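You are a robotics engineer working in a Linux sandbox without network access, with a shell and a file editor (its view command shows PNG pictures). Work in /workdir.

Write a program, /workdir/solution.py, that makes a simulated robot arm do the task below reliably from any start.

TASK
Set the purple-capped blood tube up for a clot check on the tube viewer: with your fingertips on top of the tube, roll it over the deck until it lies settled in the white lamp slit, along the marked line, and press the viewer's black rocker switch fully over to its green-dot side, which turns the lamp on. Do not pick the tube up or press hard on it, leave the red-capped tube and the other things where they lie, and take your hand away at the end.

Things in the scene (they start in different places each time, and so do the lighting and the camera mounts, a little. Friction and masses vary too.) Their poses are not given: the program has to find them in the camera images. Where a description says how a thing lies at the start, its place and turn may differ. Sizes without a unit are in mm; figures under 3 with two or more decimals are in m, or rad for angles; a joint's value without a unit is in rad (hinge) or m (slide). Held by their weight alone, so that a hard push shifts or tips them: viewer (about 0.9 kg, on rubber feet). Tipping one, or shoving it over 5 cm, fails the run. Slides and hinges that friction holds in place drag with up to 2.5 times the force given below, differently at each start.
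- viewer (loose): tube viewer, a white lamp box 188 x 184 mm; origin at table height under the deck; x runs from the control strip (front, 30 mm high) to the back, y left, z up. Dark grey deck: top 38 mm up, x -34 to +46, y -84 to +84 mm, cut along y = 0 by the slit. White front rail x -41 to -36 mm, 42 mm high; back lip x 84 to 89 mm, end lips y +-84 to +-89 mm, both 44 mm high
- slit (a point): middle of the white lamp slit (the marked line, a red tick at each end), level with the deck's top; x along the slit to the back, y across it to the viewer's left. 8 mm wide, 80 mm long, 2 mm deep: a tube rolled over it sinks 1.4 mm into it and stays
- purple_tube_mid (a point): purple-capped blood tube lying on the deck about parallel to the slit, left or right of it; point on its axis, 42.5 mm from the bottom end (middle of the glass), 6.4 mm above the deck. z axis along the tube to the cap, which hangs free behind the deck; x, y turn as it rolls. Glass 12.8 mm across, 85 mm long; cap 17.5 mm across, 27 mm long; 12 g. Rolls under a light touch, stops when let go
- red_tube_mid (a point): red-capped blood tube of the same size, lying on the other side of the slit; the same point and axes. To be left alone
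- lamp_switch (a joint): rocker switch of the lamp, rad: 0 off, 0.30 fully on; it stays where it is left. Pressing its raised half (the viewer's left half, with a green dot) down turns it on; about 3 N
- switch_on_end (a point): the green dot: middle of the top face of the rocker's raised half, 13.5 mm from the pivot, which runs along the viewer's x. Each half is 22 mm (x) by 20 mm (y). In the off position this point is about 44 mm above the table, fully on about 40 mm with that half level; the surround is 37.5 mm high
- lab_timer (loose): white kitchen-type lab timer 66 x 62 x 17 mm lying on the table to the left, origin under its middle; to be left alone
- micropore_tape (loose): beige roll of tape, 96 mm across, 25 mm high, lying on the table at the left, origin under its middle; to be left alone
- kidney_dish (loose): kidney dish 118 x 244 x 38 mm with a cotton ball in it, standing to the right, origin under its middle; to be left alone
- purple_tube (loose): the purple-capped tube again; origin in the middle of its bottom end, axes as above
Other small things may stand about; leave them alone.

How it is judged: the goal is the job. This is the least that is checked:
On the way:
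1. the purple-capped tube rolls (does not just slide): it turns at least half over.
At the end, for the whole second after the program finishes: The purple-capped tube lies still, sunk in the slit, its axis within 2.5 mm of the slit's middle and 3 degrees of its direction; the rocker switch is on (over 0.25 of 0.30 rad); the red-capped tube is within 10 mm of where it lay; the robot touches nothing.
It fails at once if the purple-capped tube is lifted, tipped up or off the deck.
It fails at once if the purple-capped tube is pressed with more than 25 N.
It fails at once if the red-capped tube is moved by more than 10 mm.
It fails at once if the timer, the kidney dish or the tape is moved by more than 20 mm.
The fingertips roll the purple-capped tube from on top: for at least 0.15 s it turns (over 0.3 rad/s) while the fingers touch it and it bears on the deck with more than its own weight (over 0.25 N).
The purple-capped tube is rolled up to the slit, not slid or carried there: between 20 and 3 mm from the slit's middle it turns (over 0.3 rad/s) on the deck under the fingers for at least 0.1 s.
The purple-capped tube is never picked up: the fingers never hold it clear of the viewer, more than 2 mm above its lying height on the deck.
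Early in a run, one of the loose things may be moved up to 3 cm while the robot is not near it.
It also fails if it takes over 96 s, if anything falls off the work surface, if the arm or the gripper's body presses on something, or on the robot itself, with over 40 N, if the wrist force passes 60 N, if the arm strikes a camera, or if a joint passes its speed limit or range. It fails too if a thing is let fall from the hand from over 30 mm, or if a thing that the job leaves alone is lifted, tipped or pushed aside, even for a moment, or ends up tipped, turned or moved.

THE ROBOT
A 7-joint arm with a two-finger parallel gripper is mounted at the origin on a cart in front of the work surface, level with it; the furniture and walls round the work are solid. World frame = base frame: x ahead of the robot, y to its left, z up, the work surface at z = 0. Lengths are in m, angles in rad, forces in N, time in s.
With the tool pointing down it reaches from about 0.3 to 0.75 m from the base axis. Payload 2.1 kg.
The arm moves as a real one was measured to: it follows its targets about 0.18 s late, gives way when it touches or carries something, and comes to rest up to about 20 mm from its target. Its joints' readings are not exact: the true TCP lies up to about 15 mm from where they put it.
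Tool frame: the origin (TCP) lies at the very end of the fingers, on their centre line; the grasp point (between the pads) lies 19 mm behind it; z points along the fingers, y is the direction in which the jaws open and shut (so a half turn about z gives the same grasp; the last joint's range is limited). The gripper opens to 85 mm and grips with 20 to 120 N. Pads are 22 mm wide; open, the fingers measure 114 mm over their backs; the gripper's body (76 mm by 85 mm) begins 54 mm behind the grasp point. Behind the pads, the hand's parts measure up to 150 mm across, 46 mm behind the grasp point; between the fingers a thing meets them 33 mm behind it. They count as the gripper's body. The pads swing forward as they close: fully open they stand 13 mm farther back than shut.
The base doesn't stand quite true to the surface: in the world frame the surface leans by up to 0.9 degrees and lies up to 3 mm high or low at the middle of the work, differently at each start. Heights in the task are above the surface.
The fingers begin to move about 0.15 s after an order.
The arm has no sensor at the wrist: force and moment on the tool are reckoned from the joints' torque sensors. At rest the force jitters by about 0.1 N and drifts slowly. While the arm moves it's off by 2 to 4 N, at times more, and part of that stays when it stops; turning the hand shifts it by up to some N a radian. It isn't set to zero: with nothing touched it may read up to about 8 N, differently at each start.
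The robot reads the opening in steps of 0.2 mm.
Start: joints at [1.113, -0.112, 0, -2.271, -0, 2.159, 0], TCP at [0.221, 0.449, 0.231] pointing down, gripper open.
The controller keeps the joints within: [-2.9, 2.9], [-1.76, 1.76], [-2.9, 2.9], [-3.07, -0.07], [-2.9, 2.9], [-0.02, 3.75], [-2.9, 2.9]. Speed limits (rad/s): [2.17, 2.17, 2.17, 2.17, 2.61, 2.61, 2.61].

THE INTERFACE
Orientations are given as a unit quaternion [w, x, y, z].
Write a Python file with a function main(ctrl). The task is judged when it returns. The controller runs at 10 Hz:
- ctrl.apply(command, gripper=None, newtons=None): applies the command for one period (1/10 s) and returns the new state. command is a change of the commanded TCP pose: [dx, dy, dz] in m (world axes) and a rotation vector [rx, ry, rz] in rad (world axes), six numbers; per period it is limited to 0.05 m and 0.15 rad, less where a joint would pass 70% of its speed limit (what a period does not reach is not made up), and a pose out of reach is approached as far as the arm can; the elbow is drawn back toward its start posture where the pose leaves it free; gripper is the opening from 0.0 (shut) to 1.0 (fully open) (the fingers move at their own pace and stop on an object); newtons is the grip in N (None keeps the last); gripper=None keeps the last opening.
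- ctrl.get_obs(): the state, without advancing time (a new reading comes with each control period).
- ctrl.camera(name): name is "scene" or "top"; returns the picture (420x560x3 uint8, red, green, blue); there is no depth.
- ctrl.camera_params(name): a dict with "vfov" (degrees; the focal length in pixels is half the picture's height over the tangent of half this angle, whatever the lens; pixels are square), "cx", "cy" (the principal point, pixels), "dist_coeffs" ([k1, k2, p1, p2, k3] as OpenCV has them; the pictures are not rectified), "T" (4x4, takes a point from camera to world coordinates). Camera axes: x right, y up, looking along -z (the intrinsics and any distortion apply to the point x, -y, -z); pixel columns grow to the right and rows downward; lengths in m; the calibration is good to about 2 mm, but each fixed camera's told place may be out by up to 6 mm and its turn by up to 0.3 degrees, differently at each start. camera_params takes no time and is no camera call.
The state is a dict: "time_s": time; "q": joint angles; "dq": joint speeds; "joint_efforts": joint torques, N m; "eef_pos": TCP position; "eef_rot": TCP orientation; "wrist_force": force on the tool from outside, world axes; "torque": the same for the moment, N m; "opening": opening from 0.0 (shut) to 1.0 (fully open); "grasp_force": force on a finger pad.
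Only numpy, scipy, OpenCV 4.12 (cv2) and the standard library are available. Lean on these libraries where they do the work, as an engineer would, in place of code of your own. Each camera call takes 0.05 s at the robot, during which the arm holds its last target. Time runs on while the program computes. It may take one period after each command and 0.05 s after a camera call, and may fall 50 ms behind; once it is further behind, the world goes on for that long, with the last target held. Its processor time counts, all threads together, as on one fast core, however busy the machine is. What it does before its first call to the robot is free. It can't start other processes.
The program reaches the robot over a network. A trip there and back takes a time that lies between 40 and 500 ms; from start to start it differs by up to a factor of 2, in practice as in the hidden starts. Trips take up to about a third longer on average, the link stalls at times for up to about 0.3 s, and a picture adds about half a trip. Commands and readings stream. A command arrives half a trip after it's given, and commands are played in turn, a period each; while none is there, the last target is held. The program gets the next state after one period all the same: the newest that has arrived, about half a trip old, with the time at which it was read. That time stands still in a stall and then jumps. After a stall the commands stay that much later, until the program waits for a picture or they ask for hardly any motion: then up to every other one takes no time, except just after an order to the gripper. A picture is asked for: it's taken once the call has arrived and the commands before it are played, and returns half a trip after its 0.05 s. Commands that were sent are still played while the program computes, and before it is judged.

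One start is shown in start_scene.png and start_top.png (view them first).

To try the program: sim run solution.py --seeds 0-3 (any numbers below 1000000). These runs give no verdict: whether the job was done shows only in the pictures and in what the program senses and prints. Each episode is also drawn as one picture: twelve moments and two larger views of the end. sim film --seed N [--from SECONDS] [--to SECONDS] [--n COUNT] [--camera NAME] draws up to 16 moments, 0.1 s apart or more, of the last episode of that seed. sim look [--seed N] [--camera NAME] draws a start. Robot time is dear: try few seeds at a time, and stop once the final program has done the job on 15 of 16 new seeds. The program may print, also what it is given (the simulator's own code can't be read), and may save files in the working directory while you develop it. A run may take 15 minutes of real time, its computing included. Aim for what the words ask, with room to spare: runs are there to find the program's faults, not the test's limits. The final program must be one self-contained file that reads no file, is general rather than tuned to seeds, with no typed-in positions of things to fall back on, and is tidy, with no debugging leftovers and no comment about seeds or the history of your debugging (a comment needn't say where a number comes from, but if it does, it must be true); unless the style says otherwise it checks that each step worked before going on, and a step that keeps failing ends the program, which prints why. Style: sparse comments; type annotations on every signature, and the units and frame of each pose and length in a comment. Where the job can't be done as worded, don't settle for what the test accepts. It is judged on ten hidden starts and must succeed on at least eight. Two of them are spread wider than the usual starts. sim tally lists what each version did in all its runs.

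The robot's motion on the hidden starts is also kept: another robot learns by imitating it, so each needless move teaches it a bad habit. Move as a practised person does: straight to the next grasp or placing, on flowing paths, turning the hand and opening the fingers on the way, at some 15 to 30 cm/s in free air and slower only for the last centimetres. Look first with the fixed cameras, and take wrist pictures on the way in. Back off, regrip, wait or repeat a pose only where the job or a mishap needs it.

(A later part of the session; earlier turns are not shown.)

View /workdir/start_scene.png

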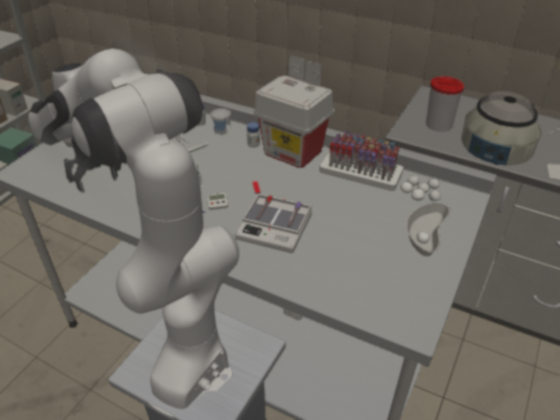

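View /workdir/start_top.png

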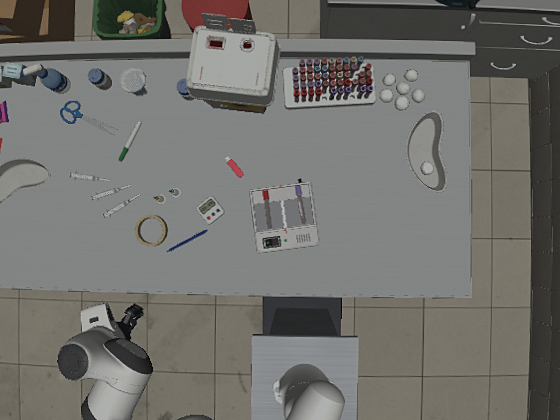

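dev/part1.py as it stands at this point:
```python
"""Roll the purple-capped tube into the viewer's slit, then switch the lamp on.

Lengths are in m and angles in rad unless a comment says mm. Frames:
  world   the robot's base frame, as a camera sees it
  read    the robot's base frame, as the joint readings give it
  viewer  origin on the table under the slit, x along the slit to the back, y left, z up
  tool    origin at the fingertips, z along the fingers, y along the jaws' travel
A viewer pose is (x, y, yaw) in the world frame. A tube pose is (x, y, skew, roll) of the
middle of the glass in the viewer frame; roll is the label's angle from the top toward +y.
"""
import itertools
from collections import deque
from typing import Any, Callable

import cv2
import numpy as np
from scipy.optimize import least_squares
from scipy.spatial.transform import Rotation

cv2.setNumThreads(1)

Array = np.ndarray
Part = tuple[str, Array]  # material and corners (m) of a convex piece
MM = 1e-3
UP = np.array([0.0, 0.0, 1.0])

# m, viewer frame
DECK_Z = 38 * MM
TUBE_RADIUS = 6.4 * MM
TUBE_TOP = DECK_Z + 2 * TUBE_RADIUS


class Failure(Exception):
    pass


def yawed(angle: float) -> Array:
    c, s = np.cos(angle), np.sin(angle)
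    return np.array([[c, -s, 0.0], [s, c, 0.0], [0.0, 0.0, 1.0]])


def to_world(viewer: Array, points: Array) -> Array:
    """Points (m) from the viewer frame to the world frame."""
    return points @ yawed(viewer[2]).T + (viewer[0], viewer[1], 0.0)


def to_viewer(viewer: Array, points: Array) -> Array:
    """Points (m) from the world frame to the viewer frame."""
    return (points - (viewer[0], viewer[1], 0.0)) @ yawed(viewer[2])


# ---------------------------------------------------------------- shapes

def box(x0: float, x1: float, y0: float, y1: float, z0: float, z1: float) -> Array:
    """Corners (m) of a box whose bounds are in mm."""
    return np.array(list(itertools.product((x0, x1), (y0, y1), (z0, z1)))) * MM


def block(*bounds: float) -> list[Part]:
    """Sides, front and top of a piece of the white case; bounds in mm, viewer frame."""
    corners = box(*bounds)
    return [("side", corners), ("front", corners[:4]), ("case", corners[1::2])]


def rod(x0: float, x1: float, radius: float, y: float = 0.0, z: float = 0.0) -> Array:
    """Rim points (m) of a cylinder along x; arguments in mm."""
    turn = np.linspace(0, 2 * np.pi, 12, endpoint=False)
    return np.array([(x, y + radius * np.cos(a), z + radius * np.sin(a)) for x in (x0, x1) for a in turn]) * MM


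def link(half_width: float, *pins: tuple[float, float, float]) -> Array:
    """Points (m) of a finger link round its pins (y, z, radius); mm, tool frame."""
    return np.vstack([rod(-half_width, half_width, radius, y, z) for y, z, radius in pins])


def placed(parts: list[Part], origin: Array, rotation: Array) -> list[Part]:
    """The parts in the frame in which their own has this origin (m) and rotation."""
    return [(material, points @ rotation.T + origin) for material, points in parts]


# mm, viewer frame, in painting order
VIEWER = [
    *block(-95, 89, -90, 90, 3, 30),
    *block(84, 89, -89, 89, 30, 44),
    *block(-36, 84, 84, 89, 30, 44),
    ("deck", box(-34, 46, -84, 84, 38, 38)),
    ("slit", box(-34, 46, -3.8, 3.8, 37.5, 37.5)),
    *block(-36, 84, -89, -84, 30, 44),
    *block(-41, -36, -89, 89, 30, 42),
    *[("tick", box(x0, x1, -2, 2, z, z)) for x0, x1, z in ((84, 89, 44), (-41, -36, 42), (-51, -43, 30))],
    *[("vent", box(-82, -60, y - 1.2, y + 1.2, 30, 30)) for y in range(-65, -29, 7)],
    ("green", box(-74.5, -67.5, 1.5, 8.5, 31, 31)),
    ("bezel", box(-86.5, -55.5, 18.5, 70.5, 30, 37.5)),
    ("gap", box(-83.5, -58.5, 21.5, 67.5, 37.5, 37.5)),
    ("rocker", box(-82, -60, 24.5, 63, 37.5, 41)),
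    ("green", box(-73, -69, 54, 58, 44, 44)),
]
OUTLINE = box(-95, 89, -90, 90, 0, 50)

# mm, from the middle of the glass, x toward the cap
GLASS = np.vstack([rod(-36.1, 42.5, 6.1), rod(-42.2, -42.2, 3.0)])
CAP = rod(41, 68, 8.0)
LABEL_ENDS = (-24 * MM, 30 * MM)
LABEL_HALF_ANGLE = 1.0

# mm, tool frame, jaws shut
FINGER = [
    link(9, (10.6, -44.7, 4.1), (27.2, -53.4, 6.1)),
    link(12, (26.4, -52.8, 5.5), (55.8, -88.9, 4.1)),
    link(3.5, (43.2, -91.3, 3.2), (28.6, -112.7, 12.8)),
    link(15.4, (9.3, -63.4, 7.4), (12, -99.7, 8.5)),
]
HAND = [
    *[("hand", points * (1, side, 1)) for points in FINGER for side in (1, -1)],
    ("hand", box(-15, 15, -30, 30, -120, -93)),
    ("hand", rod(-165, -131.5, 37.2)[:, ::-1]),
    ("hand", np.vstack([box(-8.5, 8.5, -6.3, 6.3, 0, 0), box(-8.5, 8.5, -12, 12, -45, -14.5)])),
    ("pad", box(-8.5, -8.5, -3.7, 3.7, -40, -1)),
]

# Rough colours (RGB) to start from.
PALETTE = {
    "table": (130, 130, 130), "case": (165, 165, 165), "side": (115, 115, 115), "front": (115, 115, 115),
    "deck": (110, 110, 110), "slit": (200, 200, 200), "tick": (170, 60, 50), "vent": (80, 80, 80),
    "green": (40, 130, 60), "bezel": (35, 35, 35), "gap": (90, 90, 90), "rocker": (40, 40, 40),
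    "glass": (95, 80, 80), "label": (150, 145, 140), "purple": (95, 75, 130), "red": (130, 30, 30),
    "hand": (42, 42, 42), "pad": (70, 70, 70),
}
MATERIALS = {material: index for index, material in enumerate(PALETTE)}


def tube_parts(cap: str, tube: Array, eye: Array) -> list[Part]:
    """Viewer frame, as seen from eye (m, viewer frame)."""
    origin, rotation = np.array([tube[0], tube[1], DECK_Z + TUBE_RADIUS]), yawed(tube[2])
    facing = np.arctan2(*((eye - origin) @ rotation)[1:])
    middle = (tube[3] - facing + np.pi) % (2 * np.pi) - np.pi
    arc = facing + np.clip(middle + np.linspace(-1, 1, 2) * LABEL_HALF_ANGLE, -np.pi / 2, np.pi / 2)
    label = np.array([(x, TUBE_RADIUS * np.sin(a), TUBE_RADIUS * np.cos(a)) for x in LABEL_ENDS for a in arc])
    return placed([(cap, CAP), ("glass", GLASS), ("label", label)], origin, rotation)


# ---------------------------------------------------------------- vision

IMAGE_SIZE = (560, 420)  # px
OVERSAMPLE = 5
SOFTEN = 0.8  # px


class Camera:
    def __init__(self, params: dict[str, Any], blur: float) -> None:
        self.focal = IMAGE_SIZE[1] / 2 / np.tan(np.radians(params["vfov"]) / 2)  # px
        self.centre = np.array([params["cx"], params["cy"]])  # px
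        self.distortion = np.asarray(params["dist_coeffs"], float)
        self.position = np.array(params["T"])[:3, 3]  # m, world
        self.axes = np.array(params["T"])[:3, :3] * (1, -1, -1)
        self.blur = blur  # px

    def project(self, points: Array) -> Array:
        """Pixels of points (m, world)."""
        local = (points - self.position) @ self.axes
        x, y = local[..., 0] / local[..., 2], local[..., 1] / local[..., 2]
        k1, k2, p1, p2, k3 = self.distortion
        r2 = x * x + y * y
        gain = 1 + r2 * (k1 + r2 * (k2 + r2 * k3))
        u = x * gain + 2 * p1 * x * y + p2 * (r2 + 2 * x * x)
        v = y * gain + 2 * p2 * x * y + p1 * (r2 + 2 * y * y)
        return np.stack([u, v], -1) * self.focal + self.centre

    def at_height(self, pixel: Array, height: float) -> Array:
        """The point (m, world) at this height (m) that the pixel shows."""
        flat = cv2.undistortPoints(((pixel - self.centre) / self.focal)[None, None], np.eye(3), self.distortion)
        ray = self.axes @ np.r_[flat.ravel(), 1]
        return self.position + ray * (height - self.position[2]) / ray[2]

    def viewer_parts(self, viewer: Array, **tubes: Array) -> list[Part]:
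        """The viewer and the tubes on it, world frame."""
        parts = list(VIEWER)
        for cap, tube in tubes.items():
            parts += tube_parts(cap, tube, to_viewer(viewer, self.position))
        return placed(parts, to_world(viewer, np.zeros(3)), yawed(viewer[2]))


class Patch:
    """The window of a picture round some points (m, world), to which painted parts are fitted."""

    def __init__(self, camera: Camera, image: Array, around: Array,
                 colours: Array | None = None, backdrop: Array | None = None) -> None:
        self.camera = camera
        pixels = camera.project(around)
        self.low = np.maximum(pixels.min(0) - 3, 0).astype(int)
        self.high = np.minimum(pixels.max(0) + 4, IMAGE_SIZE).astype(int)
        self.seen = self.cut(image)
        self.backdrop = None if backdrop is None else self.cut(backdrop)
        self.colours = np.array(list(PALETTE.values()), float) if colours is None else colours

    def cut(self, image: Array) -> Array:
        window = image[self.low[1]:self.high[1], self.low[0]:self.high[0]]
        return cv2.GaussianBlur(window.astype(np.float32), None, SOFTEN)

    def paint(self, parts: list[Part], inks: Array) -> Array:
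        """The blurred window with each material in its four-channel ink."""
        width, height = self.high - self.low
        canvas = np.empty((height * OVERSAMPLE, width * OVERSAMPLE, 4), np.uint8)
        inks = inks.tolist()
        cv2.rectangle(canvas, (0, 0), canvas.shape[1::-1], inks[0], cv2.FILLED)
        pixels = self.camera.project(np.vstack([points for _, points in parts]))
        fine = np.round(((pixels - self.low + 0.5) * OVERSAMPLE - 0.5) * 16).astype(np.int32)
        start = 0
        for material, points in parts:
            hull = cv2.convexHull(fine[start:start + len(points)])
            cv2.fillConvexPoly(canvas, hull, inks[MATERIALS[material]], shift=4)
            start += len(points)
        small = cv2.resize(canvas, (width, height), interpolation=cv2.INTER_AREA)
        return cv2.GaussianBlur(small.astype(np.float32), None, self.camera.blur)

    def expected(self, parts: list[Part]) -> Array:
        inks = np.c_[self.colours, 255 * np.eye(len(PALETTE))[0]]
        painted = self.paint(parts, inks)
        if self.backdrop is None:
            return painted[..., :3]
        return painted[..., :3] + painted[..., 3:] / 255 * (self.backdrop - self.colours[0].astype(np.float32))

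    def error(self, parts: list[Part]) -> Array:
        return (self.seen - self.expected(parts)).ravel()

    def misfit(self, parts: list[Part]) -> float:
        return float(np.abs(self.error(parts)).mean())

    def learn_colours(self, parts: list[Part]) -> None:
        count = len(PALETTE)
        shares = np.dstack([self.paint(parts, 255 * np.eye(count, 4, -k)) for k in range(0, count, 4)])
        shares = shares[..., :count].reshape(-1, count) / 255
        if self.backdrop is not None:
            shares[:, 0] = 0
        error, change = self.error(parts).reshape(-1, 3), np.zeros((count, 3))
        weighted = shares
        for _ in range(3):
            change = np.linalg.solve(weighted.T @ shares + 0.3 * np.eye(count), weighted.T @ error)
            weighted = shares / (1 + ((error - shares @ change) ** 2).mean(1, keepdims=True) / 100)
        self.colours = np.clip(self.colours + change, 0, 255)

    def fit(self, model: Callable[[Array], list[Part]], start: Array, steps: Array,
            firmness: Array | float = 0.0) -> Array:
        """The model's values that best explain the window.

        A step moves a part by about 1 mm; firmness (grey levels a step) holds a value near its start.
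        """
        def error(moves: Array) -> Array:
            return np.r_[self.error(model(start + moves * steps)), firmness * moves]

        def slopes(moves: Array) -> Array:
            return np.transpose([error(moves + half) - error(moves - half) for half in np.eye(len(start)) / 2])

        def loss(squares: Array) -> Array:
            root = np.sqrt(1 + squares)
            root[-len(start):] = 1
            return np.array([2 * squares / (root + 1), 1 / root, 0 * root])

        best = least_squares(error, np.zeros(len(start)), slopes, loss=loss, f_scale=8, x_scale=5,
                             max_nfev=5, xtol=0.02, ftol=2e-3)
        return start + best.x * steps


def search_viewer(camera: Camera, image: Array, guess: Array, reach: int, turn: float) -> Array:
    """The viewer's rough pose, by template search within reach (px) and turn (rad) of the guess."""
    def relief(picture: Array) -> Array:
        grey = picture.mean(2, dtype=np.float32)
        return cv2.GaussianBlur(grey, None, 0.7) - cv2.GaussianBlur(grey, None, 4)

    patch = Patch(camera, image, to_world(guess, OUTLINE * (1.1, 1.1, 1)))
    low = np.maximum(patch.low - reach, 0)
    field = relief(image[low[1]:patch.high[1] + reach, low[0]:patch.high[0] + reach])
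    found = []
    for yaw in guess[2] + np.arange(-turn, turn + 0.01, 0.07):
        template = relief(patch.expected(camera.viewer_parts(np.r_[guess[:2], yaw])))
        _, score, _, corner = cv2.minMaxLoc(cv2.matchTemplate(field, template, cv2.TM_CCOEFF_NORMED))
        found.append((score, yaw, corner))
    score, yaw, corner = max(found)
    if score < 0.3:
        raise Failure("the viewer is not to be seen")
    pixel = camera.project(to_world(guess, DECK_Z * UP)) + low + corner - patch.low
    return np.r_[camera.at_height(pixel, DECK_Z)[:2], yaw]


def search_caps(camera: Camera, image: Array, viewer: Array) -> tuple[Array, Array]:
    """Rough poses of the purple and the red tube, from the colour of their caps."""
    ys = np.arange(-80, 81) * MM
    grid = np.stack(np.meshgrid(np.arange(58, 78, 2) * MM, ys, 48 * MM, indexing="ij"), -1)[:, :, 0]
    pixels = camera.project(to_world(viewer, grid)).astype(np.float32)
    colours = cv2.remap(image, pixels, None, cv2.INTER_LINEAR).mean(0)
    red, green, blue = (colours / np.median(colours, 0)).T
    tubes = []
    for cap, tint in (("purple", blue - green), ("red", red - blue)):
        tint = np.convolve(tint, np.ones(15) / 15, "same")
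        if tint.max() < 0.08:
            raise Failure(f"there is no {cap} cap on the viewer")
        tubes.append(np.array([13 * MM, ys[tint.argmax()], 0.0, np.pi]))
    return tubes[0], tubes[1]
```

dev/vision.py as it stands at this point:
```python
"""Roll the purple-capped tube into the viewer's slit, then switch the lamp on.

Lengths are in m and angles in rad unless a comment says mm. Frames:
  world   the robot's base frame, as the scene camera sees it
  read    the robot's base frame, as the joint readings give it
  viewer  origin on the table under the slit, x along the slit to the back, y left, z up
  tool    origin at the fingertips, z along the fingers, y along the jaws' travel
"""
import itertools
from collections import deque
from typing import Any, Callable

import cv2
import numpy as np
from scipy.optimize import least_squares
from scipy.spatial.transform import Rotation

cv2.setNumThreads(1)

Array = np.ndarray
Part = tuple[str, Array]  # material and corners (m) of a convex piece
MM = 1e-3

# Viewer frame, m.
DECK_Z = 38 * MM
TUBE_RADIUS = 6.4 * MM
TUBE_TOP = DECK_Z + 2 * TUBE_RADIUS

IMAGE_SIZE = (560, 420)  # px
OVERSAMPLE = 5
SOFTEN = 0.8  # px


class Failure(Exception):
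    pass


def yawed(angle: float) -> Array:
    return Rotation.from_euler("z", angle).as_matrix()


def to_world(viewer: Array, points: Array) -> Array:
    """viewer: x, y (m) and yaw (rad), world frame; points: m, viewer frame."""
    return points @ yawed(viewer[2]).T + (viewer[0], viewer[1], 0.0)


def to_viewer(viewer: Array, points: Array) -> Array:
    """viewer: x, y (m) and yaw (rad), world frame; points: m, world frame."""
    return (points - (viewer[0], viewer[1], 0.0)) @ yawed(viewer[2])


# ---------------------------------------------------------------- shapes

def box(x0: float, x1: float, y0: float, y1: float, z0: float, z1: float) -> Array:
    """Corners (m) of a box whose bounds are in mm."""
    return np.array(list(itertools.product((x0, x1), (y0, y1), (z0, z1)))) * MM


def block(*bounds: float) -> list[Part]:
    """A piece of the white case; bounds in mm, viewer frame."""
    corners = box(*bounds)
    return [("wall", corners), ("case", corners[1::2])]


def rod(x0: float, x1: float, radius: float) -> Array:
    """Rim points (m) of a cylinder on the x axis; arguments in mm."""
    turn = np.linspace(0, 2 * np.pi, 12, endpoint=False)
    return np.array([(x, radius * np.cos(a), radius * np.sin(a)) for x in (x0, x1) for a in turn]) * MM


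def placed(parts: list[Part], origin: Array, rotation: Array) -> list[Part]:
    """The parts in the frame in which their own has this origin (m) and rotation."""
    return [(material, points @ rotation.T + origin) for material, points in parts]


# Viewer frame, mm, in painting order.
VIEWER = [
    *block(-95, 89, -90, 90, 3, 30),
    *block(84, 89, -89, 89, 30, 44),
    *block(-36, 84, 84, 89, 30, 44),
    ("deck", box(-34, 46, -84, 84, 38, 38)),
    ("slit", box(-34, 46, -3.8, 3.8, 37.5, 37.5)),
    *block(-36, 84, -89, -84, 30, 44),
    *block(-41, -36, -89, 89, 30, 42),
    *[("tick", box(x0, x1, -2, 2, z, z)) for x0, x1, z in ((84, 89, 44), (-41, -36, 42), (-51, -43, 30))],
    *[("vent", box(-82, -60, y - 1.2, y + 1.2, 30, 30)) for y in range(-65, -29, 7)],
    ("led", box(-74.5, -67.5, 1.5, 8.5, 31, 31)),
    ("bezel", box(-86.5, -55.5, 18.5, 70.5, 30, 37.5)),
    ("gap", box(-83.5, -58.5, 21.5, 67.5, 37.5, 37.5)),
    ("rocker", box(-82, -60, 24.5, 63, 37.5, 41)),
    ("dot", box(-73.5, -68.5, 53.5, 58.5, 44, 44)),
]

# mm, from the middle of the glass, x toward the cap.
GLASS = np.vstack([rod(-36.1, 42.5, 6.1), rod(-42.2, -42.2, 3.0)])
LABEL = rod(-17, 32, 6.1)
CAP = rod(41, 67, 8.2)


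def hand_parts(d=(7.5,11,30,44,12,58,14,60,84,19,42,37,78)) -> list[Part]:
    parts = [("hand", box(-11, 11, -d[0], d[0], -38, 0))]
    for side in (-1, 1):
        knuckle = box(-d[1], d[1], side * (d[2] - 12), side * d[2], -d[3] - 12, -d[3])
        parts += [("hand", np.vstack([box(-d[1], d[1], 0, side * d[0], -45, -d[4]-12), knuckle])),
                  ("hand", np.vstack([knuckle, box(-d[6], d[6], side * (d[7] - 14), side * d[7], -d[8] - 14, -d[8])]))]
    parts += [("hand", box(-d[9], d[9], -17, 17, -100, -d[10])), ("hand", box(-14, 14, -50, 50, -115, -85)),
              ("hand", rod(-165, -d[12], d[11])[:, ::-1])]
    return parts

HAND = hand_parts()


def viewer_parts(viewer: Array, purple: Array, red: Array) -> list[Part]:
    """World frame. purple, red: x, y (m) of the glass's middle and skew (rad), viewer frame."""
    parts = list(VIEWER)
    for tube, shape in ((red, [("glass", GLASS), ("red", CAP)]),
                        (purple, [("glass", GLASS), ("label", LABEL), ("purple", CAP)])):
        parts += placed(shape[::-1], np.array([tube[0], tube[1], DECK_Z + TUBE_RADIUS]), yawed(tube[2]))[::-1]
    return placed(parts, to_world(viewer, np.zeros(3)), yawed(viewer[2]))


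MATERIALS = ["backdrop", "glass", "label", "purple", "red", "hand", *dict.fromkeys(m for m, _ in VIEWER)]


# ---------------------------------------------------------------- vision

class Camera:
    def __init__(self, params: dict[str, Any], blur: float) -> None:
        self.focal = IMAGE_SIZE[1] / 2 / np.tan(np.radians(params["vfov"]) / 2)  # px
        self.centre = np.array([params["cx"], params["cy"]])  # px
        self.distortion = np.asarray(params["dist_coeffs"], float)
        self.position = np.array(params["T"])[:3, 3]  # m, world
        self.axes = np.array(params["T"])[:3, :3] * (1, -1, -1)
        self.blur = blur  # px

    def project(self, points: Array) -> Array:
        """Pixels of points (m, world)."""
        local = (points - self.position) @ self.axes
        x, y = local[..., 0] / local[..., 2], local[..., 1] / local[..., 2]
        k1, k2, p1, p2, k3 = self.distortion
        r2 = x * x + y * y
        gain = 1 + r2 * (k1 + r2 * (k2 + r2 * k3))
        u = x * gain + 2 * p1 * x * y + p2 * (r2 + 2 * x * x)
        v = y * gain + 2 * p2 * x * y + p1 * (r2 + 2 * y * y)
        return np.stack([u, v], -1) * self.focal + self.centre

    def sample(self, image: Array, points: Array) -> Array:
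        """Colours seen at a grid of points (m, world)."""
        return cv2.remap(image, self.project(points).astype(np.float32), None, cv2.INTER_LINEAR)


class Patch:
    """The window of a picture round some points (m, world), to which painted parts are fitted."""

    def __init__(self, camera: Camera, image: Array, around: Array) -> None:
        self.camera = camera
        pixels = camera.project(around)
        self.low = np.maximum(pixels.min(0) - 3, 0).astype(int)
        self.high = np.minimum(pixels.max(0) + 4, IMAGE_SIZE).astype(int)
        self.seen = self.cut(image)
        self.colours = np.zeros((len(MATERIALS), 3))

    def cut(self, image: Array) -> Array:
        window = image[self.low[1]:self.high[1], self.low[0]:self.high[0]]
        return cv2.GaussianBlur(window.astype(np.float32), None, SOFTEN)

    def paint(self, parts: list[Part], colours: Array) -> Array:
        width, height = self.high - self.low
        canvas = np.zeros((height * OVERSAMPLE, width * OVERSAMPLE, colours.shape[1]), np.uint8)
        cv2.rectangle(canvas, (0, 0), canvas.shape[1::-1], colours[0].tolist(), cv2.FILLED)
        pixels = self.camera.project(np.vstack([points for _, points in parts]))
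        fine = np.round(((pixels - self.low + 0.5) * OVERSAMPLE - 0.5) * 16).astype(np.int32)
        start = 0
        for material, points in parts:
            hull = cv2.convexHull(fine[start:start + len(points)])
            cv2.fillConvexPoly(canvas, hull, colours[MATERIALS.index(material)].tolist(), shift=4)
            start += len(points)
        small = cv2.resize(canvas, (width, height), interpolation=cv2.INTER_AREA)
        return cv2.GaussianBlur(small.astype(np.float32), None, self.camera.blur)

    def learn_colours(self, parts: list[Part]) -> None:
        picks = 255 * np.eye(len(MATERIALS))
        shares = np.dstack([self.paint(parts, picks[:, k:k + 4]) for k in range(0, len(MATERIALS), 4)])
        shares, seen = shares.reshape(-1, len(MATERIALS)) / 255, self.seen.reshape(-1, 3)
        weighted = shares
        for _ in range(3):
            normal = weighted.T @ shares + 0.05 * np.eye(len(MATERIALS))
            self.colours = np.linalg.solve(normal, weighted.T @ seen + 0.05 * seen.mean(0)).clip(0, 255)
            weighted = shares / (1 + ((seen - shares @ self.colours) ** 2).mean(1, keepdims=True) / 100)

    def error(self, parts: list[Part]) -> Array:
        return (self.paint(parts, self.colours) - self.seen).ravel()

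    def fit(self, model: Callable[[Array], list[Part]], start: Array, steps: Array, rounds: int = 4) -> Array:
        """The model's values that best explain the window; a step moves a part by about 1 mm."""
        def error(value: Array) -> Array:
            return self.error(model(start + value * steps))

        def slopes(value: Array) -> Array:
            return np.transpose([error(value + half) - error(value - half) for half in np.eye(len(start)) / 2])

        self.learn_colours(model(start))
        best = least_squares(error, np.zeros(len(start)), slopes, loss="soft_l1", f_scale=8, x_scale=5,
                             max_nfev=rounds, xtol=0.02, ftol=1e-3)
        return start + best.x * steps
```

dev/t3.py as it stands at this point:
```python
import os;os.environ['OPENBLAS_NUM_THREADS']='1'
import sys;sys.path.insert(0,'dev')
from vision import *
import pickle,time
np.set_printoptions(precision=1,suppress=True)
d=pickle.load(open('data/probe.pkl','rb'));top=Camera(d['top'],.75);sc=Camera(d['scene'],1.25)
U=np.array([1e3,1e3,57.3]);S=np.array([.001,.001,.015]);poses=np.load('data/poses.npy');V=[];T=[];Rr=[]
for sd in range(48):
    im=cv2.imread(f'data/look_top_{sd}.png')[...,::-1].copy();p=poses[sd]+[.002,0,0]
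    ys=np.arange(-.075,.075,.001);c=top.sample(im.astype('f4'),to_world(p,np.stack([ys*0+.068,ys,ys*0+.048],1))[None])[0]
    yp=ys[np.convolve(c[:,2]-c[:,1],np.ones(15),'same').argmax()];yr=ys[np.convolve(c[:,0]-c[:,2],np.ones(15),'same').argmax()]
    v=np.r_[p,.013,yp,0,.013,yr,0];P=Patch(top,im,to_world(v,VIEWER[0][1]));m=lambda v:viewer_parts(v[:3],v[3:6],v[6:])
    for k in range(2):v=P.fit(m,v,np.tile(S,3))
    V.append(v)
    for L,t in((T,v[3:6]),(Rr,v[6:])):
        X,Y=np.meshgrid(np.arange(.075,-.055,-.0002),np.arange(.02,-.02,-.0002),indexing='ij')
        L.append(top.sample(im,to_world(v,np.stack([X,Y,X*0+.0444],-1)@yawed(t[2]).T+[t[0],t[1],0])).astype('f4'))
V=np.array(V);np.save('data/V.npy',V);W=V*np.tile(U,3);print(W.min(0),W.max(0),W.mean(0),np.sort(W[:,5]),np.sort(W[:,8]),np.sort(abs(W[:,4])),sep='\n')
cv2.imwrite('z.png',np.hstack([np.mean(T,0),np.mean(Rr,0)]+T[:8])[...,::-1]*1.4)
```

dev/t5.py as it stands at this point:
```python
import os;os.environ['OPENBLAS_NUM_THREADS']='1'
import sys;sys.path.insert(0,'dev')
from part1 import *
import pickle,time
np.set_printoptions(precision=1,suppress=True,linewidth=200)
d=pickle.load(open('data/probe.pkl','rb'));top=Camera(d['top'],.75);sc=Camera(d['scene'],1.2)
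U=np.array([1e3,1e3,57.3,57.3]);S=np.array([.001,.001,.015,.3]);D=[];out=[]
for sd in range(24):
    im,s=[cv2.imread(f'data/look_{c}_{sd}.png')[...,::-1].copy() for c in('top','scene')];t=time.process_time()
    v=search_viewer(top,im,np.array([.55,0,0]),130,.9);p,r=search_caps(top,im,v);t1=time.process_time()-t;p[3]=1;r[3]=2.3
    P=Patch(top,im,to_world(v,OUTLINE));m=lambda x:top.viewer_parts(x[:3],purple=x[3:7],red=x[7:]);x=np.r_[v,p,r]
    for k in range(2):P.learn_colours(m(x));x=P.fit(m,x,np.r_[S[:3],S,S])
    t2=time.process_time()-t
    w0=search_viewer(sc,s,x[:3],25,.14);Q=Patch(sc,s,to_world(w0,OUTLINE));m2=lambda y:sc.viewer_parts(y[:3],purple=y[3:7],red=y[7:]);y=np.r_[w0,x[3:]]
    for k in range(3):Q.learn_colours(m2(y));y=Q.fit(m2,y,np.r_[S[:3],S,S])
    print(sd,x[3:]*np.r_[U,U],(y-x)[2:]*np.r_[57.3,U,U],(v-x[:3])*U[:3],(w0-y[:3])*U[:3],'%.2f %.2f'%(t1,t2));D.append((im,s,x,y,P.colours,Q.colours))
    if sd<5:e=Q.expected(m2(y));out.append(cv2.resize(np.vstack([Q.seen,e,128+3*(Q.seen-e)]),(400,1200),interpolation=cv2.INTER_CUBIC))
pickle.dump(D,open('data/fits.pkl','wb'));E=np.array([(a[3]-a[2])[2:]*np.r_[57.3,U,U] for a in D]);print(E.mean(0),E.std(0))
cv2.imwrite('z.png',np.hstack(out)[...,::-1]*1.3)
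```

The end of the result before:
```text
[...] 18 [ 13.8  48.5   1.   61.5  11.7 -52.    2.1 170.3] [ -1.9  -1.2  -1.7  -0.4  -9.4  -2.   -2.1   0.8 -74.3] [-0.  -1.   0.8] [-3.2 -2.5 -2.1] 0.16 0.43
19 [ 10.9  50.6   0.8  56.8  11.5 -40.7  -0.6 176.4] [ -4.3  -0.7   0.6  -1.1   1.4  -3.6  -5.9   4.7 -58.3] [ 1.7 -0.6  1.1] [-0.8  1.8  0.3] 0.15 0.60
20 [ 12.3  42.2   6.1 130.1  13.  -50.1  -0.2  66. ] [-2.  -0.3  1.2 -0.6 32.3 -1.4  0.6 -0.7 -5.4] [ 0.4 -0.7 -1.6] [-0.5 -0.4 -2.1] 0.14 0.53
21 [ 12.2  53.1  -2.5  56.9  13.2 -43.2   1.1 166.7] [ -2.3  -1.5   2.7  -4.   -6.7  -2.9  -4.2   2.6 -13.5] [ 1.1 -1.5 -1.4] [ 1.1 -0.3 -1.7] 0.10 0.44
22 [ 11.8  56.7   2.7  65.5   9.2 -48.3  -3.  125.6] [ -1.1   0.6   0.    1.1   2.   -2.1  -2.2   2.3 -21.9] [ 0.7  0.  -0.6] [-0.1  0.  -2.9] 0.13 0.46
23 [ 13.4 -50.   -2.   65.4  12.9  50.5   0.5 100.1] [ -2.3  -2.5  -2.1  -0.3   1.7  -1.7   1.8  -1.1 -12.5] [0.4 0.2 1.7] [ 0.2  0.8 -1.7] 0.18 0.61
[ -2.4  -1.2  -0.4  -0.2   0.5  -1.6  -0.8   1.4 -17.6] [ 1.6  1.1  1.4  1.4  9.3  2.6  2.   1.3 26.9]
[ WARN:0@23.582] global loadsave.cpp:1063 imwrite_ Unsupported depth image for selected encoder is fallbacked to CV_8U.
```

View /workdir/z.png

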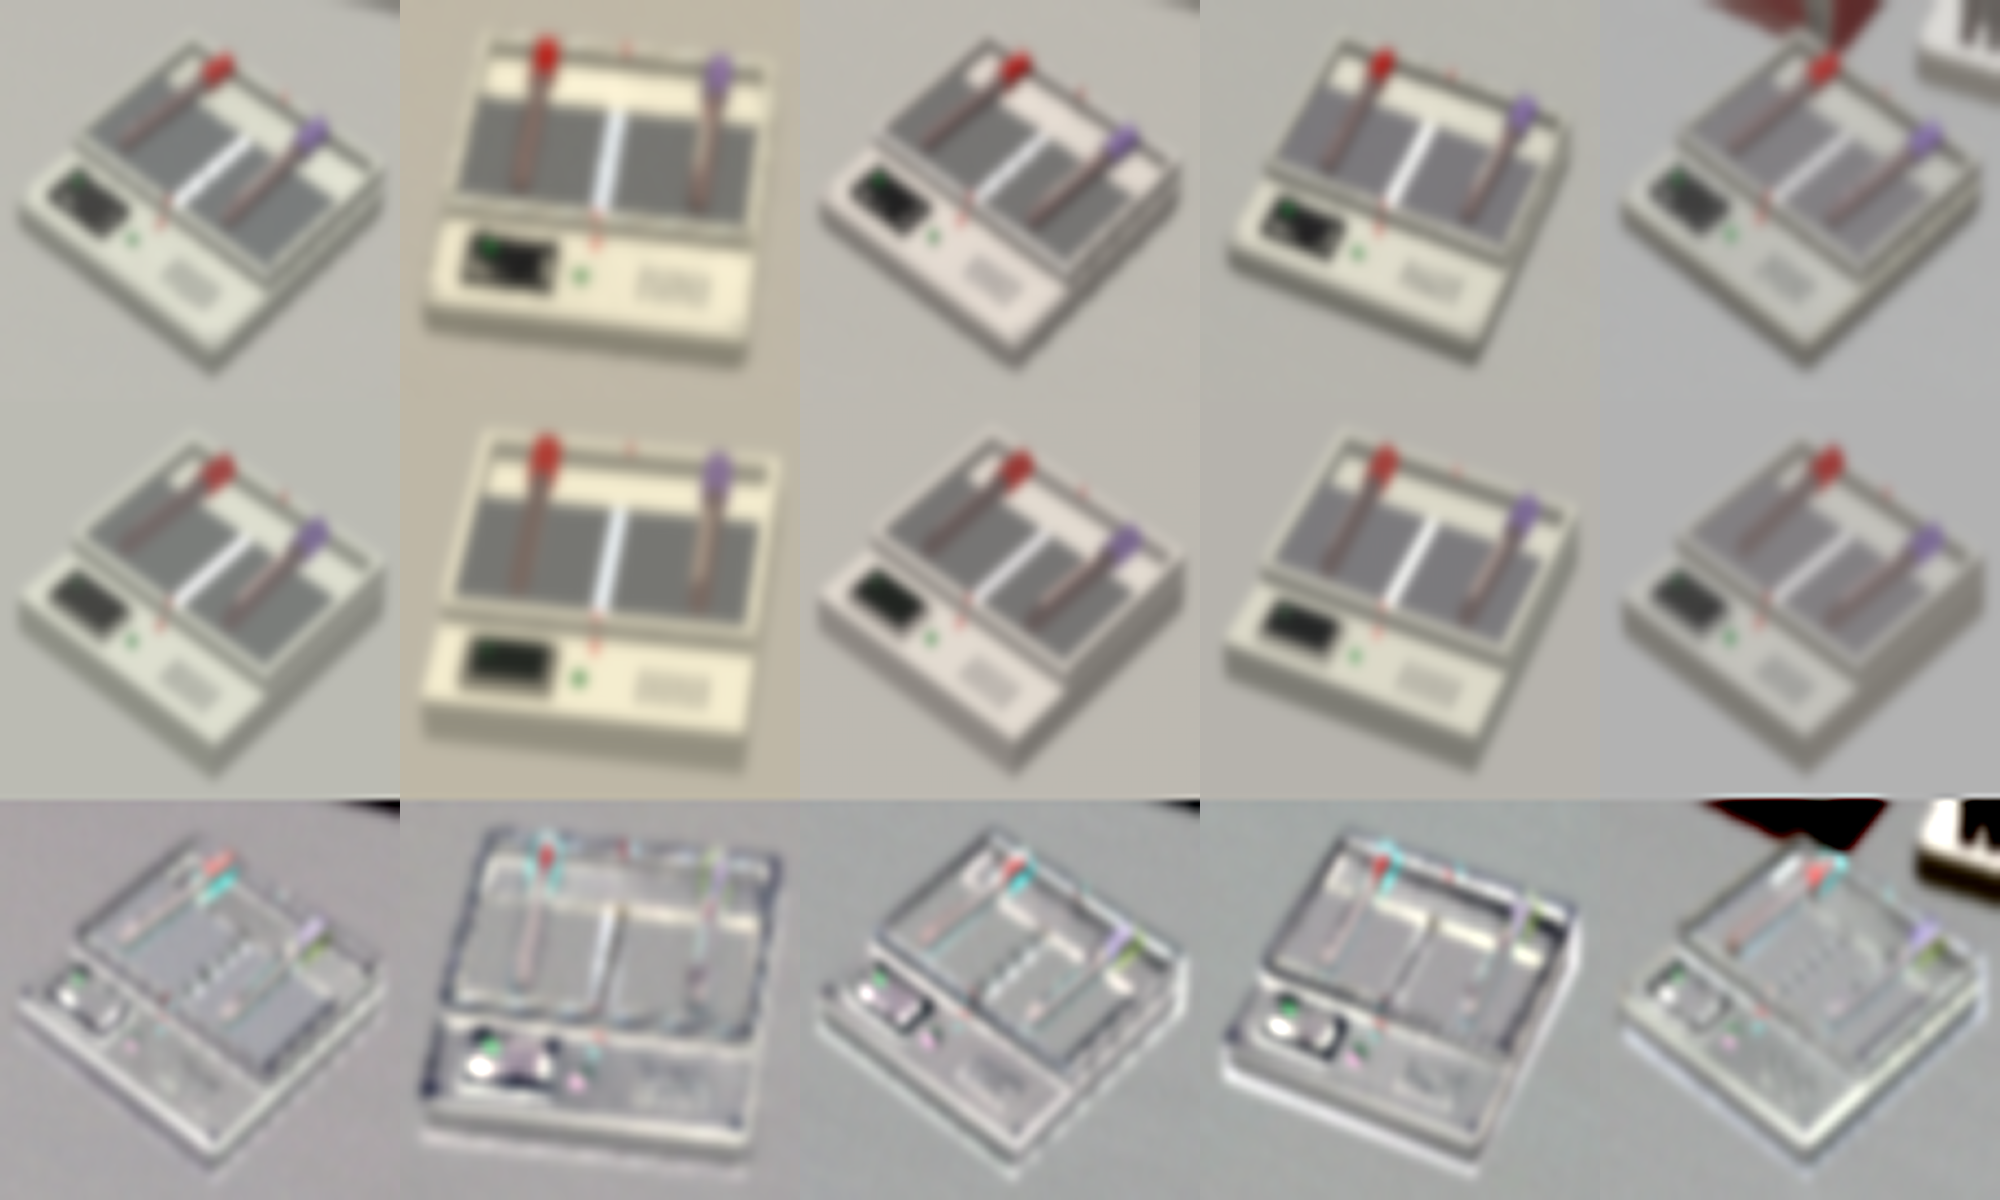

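```bash
cd /workdir; python3 - <<'E'
s=open('dev/part1.py').read()
a=s.index("        def error(moves: Array)");b=s.index("def search_viewer")
s=s[:a]+'''        moves, holds = np.zeros(len(start)), np.eye(len(start)) * np.square(firmness)
        for _ in range(6):
            value = start + moves * steps
            error = self.error(model(value))
            slopes = np.array([self.error(model(value - half)) - self.error(model(value + half))
                               for half in np.diag(steps)]) / 2
            weighted = slopes / np.hypot(1, error / 8)
            move = np.linalg.solve(weighted @ slopes.T + holds, weighted @ error - holds @ moves)
            moves += np.clip(1.3 * move, -4, 4)
            if np.abs(move).max() < 0.25:
                break
        return start + moves * steps


'''+s[b:]
s=s.replace("firmness: Array | float = 0.0","firmness: Array | float = 3.0").replace("from scipy.optimize import least_squares\n","").replace("half","step") if False else s.replace("firmness: Array | float = 0.0","firmness: Array | float = 3.0").replace("from scipy.optimize import least_squares\n","").replace("value - half","value - step").replace("value + half","value + step").replace("for half in np.diag","for step in np.diag")
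open('dev/part1.py','w').write(s)
E
cat > dev/t6.py <<'E'
import os;os.environ['OPENBLAS_NUM_THREADS']='1'
import sys;sys.path.insert(0,'dev')
import part1 as M
from part1 import *
import pickle
from multiprocessing import Pool
np.set_printoptions(precision=1,suppress=True,linewidth=200)
d=pickle.load(open('data/probe.pkl','rb'));top=Camera(d['top'],.75);sc=Camera(d['scene'],1.2)
D=pickle.load(open('data/fits.pkl','rb'))
G=dict(x0=-95,x1=89,w=90,zb=6,zt=30,slit=3.8,slz=37.5,bx0=-86.5,bx1=-55.5,by0=18.5,by1=70.5,gap=3,rx0=-82,rx1=-60,ry0=24.5,ry1=63,rz=41,gr=6.1,g0=-42.2,c0=41,c1=68,cr=8,cz=0,l0=-24,l1=30,la=10,lip=5,rail=5,dx1=46,bt=7.5,bs=12,doty=56,ledy=5)
def shape(g):
    g=type('G',(),dict(zip(G,g)))
    M.VIEWER=[*block(g.x0,g.x1,-g.w,g.w,g.zb,g.zt),*block(89-g.lip,89,-89,89,30,44),*block(-36,84,89-g.lip,89,30,44),("deck", box(-34,g.dx1, -84, 84, 38, 38)),("slit", box(-34,g.dx1,-g.slit,g.slit,g.slz,g.slz)),
    *block(-36,84,-89,-89+g.lip,30,44),*block(-41,-41+g.rail,-89,89,30,42),*VIEWER[17:26],("green", box(-74.5, -67.5,g.ledy-3.5,g.ledy+3.5, 31, 31)),("bezel",box(g.bx0,g.bx1,g.by0,g.by1,30,37.5)),("gap",box(g.bx0+g.gap,g.bx1-g.gap,g.by0+g.gap,g.by1-g.gap,37.5,37.5)),("rocker",box(g.rx0,g.rx1,g.ry0,g.ry1,37.5,g.rz)),("green",box(-73,-69,g.doty-2,g.doty+2,44,44))]
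    M.GLASS=np.vstack([rod(g.g0+6,42.5,g.gr),rod(g.g0,g.g0,3)]);M.CAP=rod(g.c0,g.c1,g.cr,0,g.cz);M.LABEL_ENDS=(g.l0*MM,g.l1*MM);M.LABEL_HALF_ANGLE=g.la/10;top.blur=g.bt/10;sc.blur=g.bs/10
S=np.r_[[.001,.001,.015,.015,.015,.01]*2,[.001,.001,.015,.3]*2]
def parts(cam,u,t):
    o=to_world(u,DECK_Z*UP);Rm=Rotation.from_rotvec([u[3],u[4],0]).as_matrix()*(1+u[5])
    return placed(cam.viewer_parts(u[:3],purple=t[:4],red=t[4:]),o-Rm@o,Rm)
def work(a):
    k,x,g,cols=a;shape(g);Ps=[Patch(top,D[k][0],to_world(D[k][2],OUTLINE),cols[0]),Patch(sc,D[k][1],to_world(D[k][3],OUTLINE),cols[1])]
    err=lambda x:np.r_[.6*Ps[0].error(parts(top,x[:6],x[12:])),Ps[1].error(parts(sc,x[6:12],x[12:]))]
    Ps[0].learn_colours(parts(top,x[:6],x[12:]));Ps[1].learn_colours(parts(sc,x[6:12],x[12:]))
    e=err(x);w=np.hypot(1,e/5)**-.8;A=np.array([err(x-h)-err(x+h) for h in np.diag(S)])/2*w;B=[]
    for h in np.eye(len(g))*.8:
        shape(g-h);a=err(x);shape(g+h);B.append((a-err(x))/1.6*w)
    shape(g);B=np.array(B);e=e*w;H=np.linalg.inv(A@A.T+30*np.eye(20));C=A@B.T
    Q=Ps[1];ex=Q.expected(parts(sc,x[6:12],x[12:]))
    return B@B.T-C.T@H@C,B@e-C.T@H@(A@e),H@(A@e),H@C,[p.colours for p in Ps],(e**2).mean(),cv2.resize(np.vstack([Q.seen,ex,128+3*(Q.seen-ex)]),(400,1200),interpolation=cv2.INTER_CUBIC)
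X=[np.r_[a[2][:3],0,0,0,a[3][:3],0,0,0,a[2][3:6],1.05,a[2][7:10],2.4] for a in D];cols=[a[4:6] for a in D];g0=np.array(list(G.values()),float);g=g0.copy()
with Pool(4) as p:
  for it in range(16):
    r=p.map(work,[(k,X[k],g,cols[k]) for k in range(24)]);dg=np.linalg.solve(sum(a[0] for a in r)+300*np.eye(len(g)),sum(a[1] for a in r)-300*(g-g0))*(it>2);g=g+dg
    X=[x+np.clip(a[2]-a[3]@dg,-3,3)*S for x,a in zip(X,r)];cols=[a[4] for a in r];print(np.mean([a[5] for a in r]).round(2),end=' ')
print({k:round(float(v),1) for k,v in zip(G,g)});X=np.array(X);print(np.degrees(X[:,[14,15,18,19]]).T,X[:,[5,11]].mean(0)*100,np.mean(cols,0))
cv2.imwrite('z.png',np.hstack([a[6] for a in r[:5]])[...,::-1]*1.3)
E
time python3 dev/t6.py
```

View /workdir/z.png

```text
5.61 4.98 4.75 4.67 3.95 3.77 3.71 3.68 3.65 3.63 3.62 3.63 3.6 3.61 3.59 3.61 {'x0': -96.1, 'x1': 89.8, 'w': 89.8, 'zb': 3.5, 'zt': 25.9, 'slit': 3.9, 'slz': 37.2, 'bx0': -86.5, 'bx1': -56.4, 'by0': 19.8, 'by1': 71.2, 'gap': 3.1, 'rx0': -82.1, 'rx1': -60.0, 'ry0': 25.9, 'ry1': 63.5, 'rz': 36.5, 'gr': 6.3, 'g0': -44.5, 'c0': 42.3, 'c1': 68.9, 'cr': 7.9, 'cz': 0.4, 'l0': -22.7, 'l1': 28.2, 'la': 8.8, 'lip': 3.6, 'rail': 4.2, 'dx1': 46.2, 'bt': 7.8, 'bs': 12.2, 'doty': 56.1, 'ledy': 5.0}
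[[  2.4  -0.5  -2.2  -2.6  -1.9  -3.   -1.    2.9  -0.8   2.7   2.3  -2.3  -2.4  -2.8   1.7  -0.6   2.7   1.2   1.1   1.1   3.2  -2.4   2.6  -2.1]
 [ 69.7  38.3  77.1  58.6  60.5  57.5  64.5  58.3  59.2  47.6  44.4  68.9  55.6  57.6  43.4  59.7  52.6  57.   66.2  56.2 -30.4  56.5  60.7  73. ]
 [ -2.7  -0.3  -0.7   0.1   0.8  -1.6   2.9  -0.6  -1.4  -3.4  -1.3   1.8   0.4   3.1  -3.6   2.7   1.2   1.1   2.1  -0.4  -1.8   1.2  -2.6   0.4]
 [116.7 168.1 114.7 117.4 118.6 121.7 133.9 111.9 133.9 124.3 130.1 107.8 122.4 109.5 187.9 114.4 131.9 147.1 124.8 124.7 285.7 119.1 119.3 106.3]] [-1.2 -2.2] [[[119.9 122.6 122.7]
  [140.4 142.7 140.2]
  [ 53.4  49.9  44.9]
  [ 49.4  47.1  41.9]
  [ 98.5  99.7  99.8]
  [161.2 164.7 167.7]
  [135.4  65.5  63.2]
  [ 86.1  88.2  90. ]
  [ 40.7  99.3  53.8]
  [ 48.3  48.5  49.5]
  [116.4 118.  116.2]
  [ 37.9  38.9  39.1]
  [ 79.6  73.   73.1]
  [125.3 119.8 117.4]
  [ 82.3  72.3 102.6]
  [105.7  34.5  33.9]
  [ 42.   42.   42. ]
  [ 70.   70.   70. ]]

 [[137.3 136.  131.5]
  [161.2 158.9 149.7]
  [ 92.4  89.4  83.1]
  [ 96.   93.4  87.4]
  [ 95.2  94.4  93.2]
  [182.8 183.4 185. ]
  [161.7  77.5  73.4]
  [ 94.3  93.9  92. ]
  [ 39.1  98.7  49.6]
  [ 70.4  68.2  66. ]
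  [ 69.5  76.5  66.5]
  [ 39.5  39.8  38.6]
  [ 86.7  77.3  75.4]
  [160.3 137.6 132.4]
  [ 94.8  80.6 112.7]
  [124.7  44.3  41.4]
  [ 42.   42.   42. ]
  [ 70.   70.   70. ]]]
[ WARN:0@50.516] global loadsave.cpp:1063 imwrite_ Unsupported depth image for selected encoder is fallbacked to CV_8U.

real	0m51.021s
user	3m4.503s
sys	0m6.131s
```

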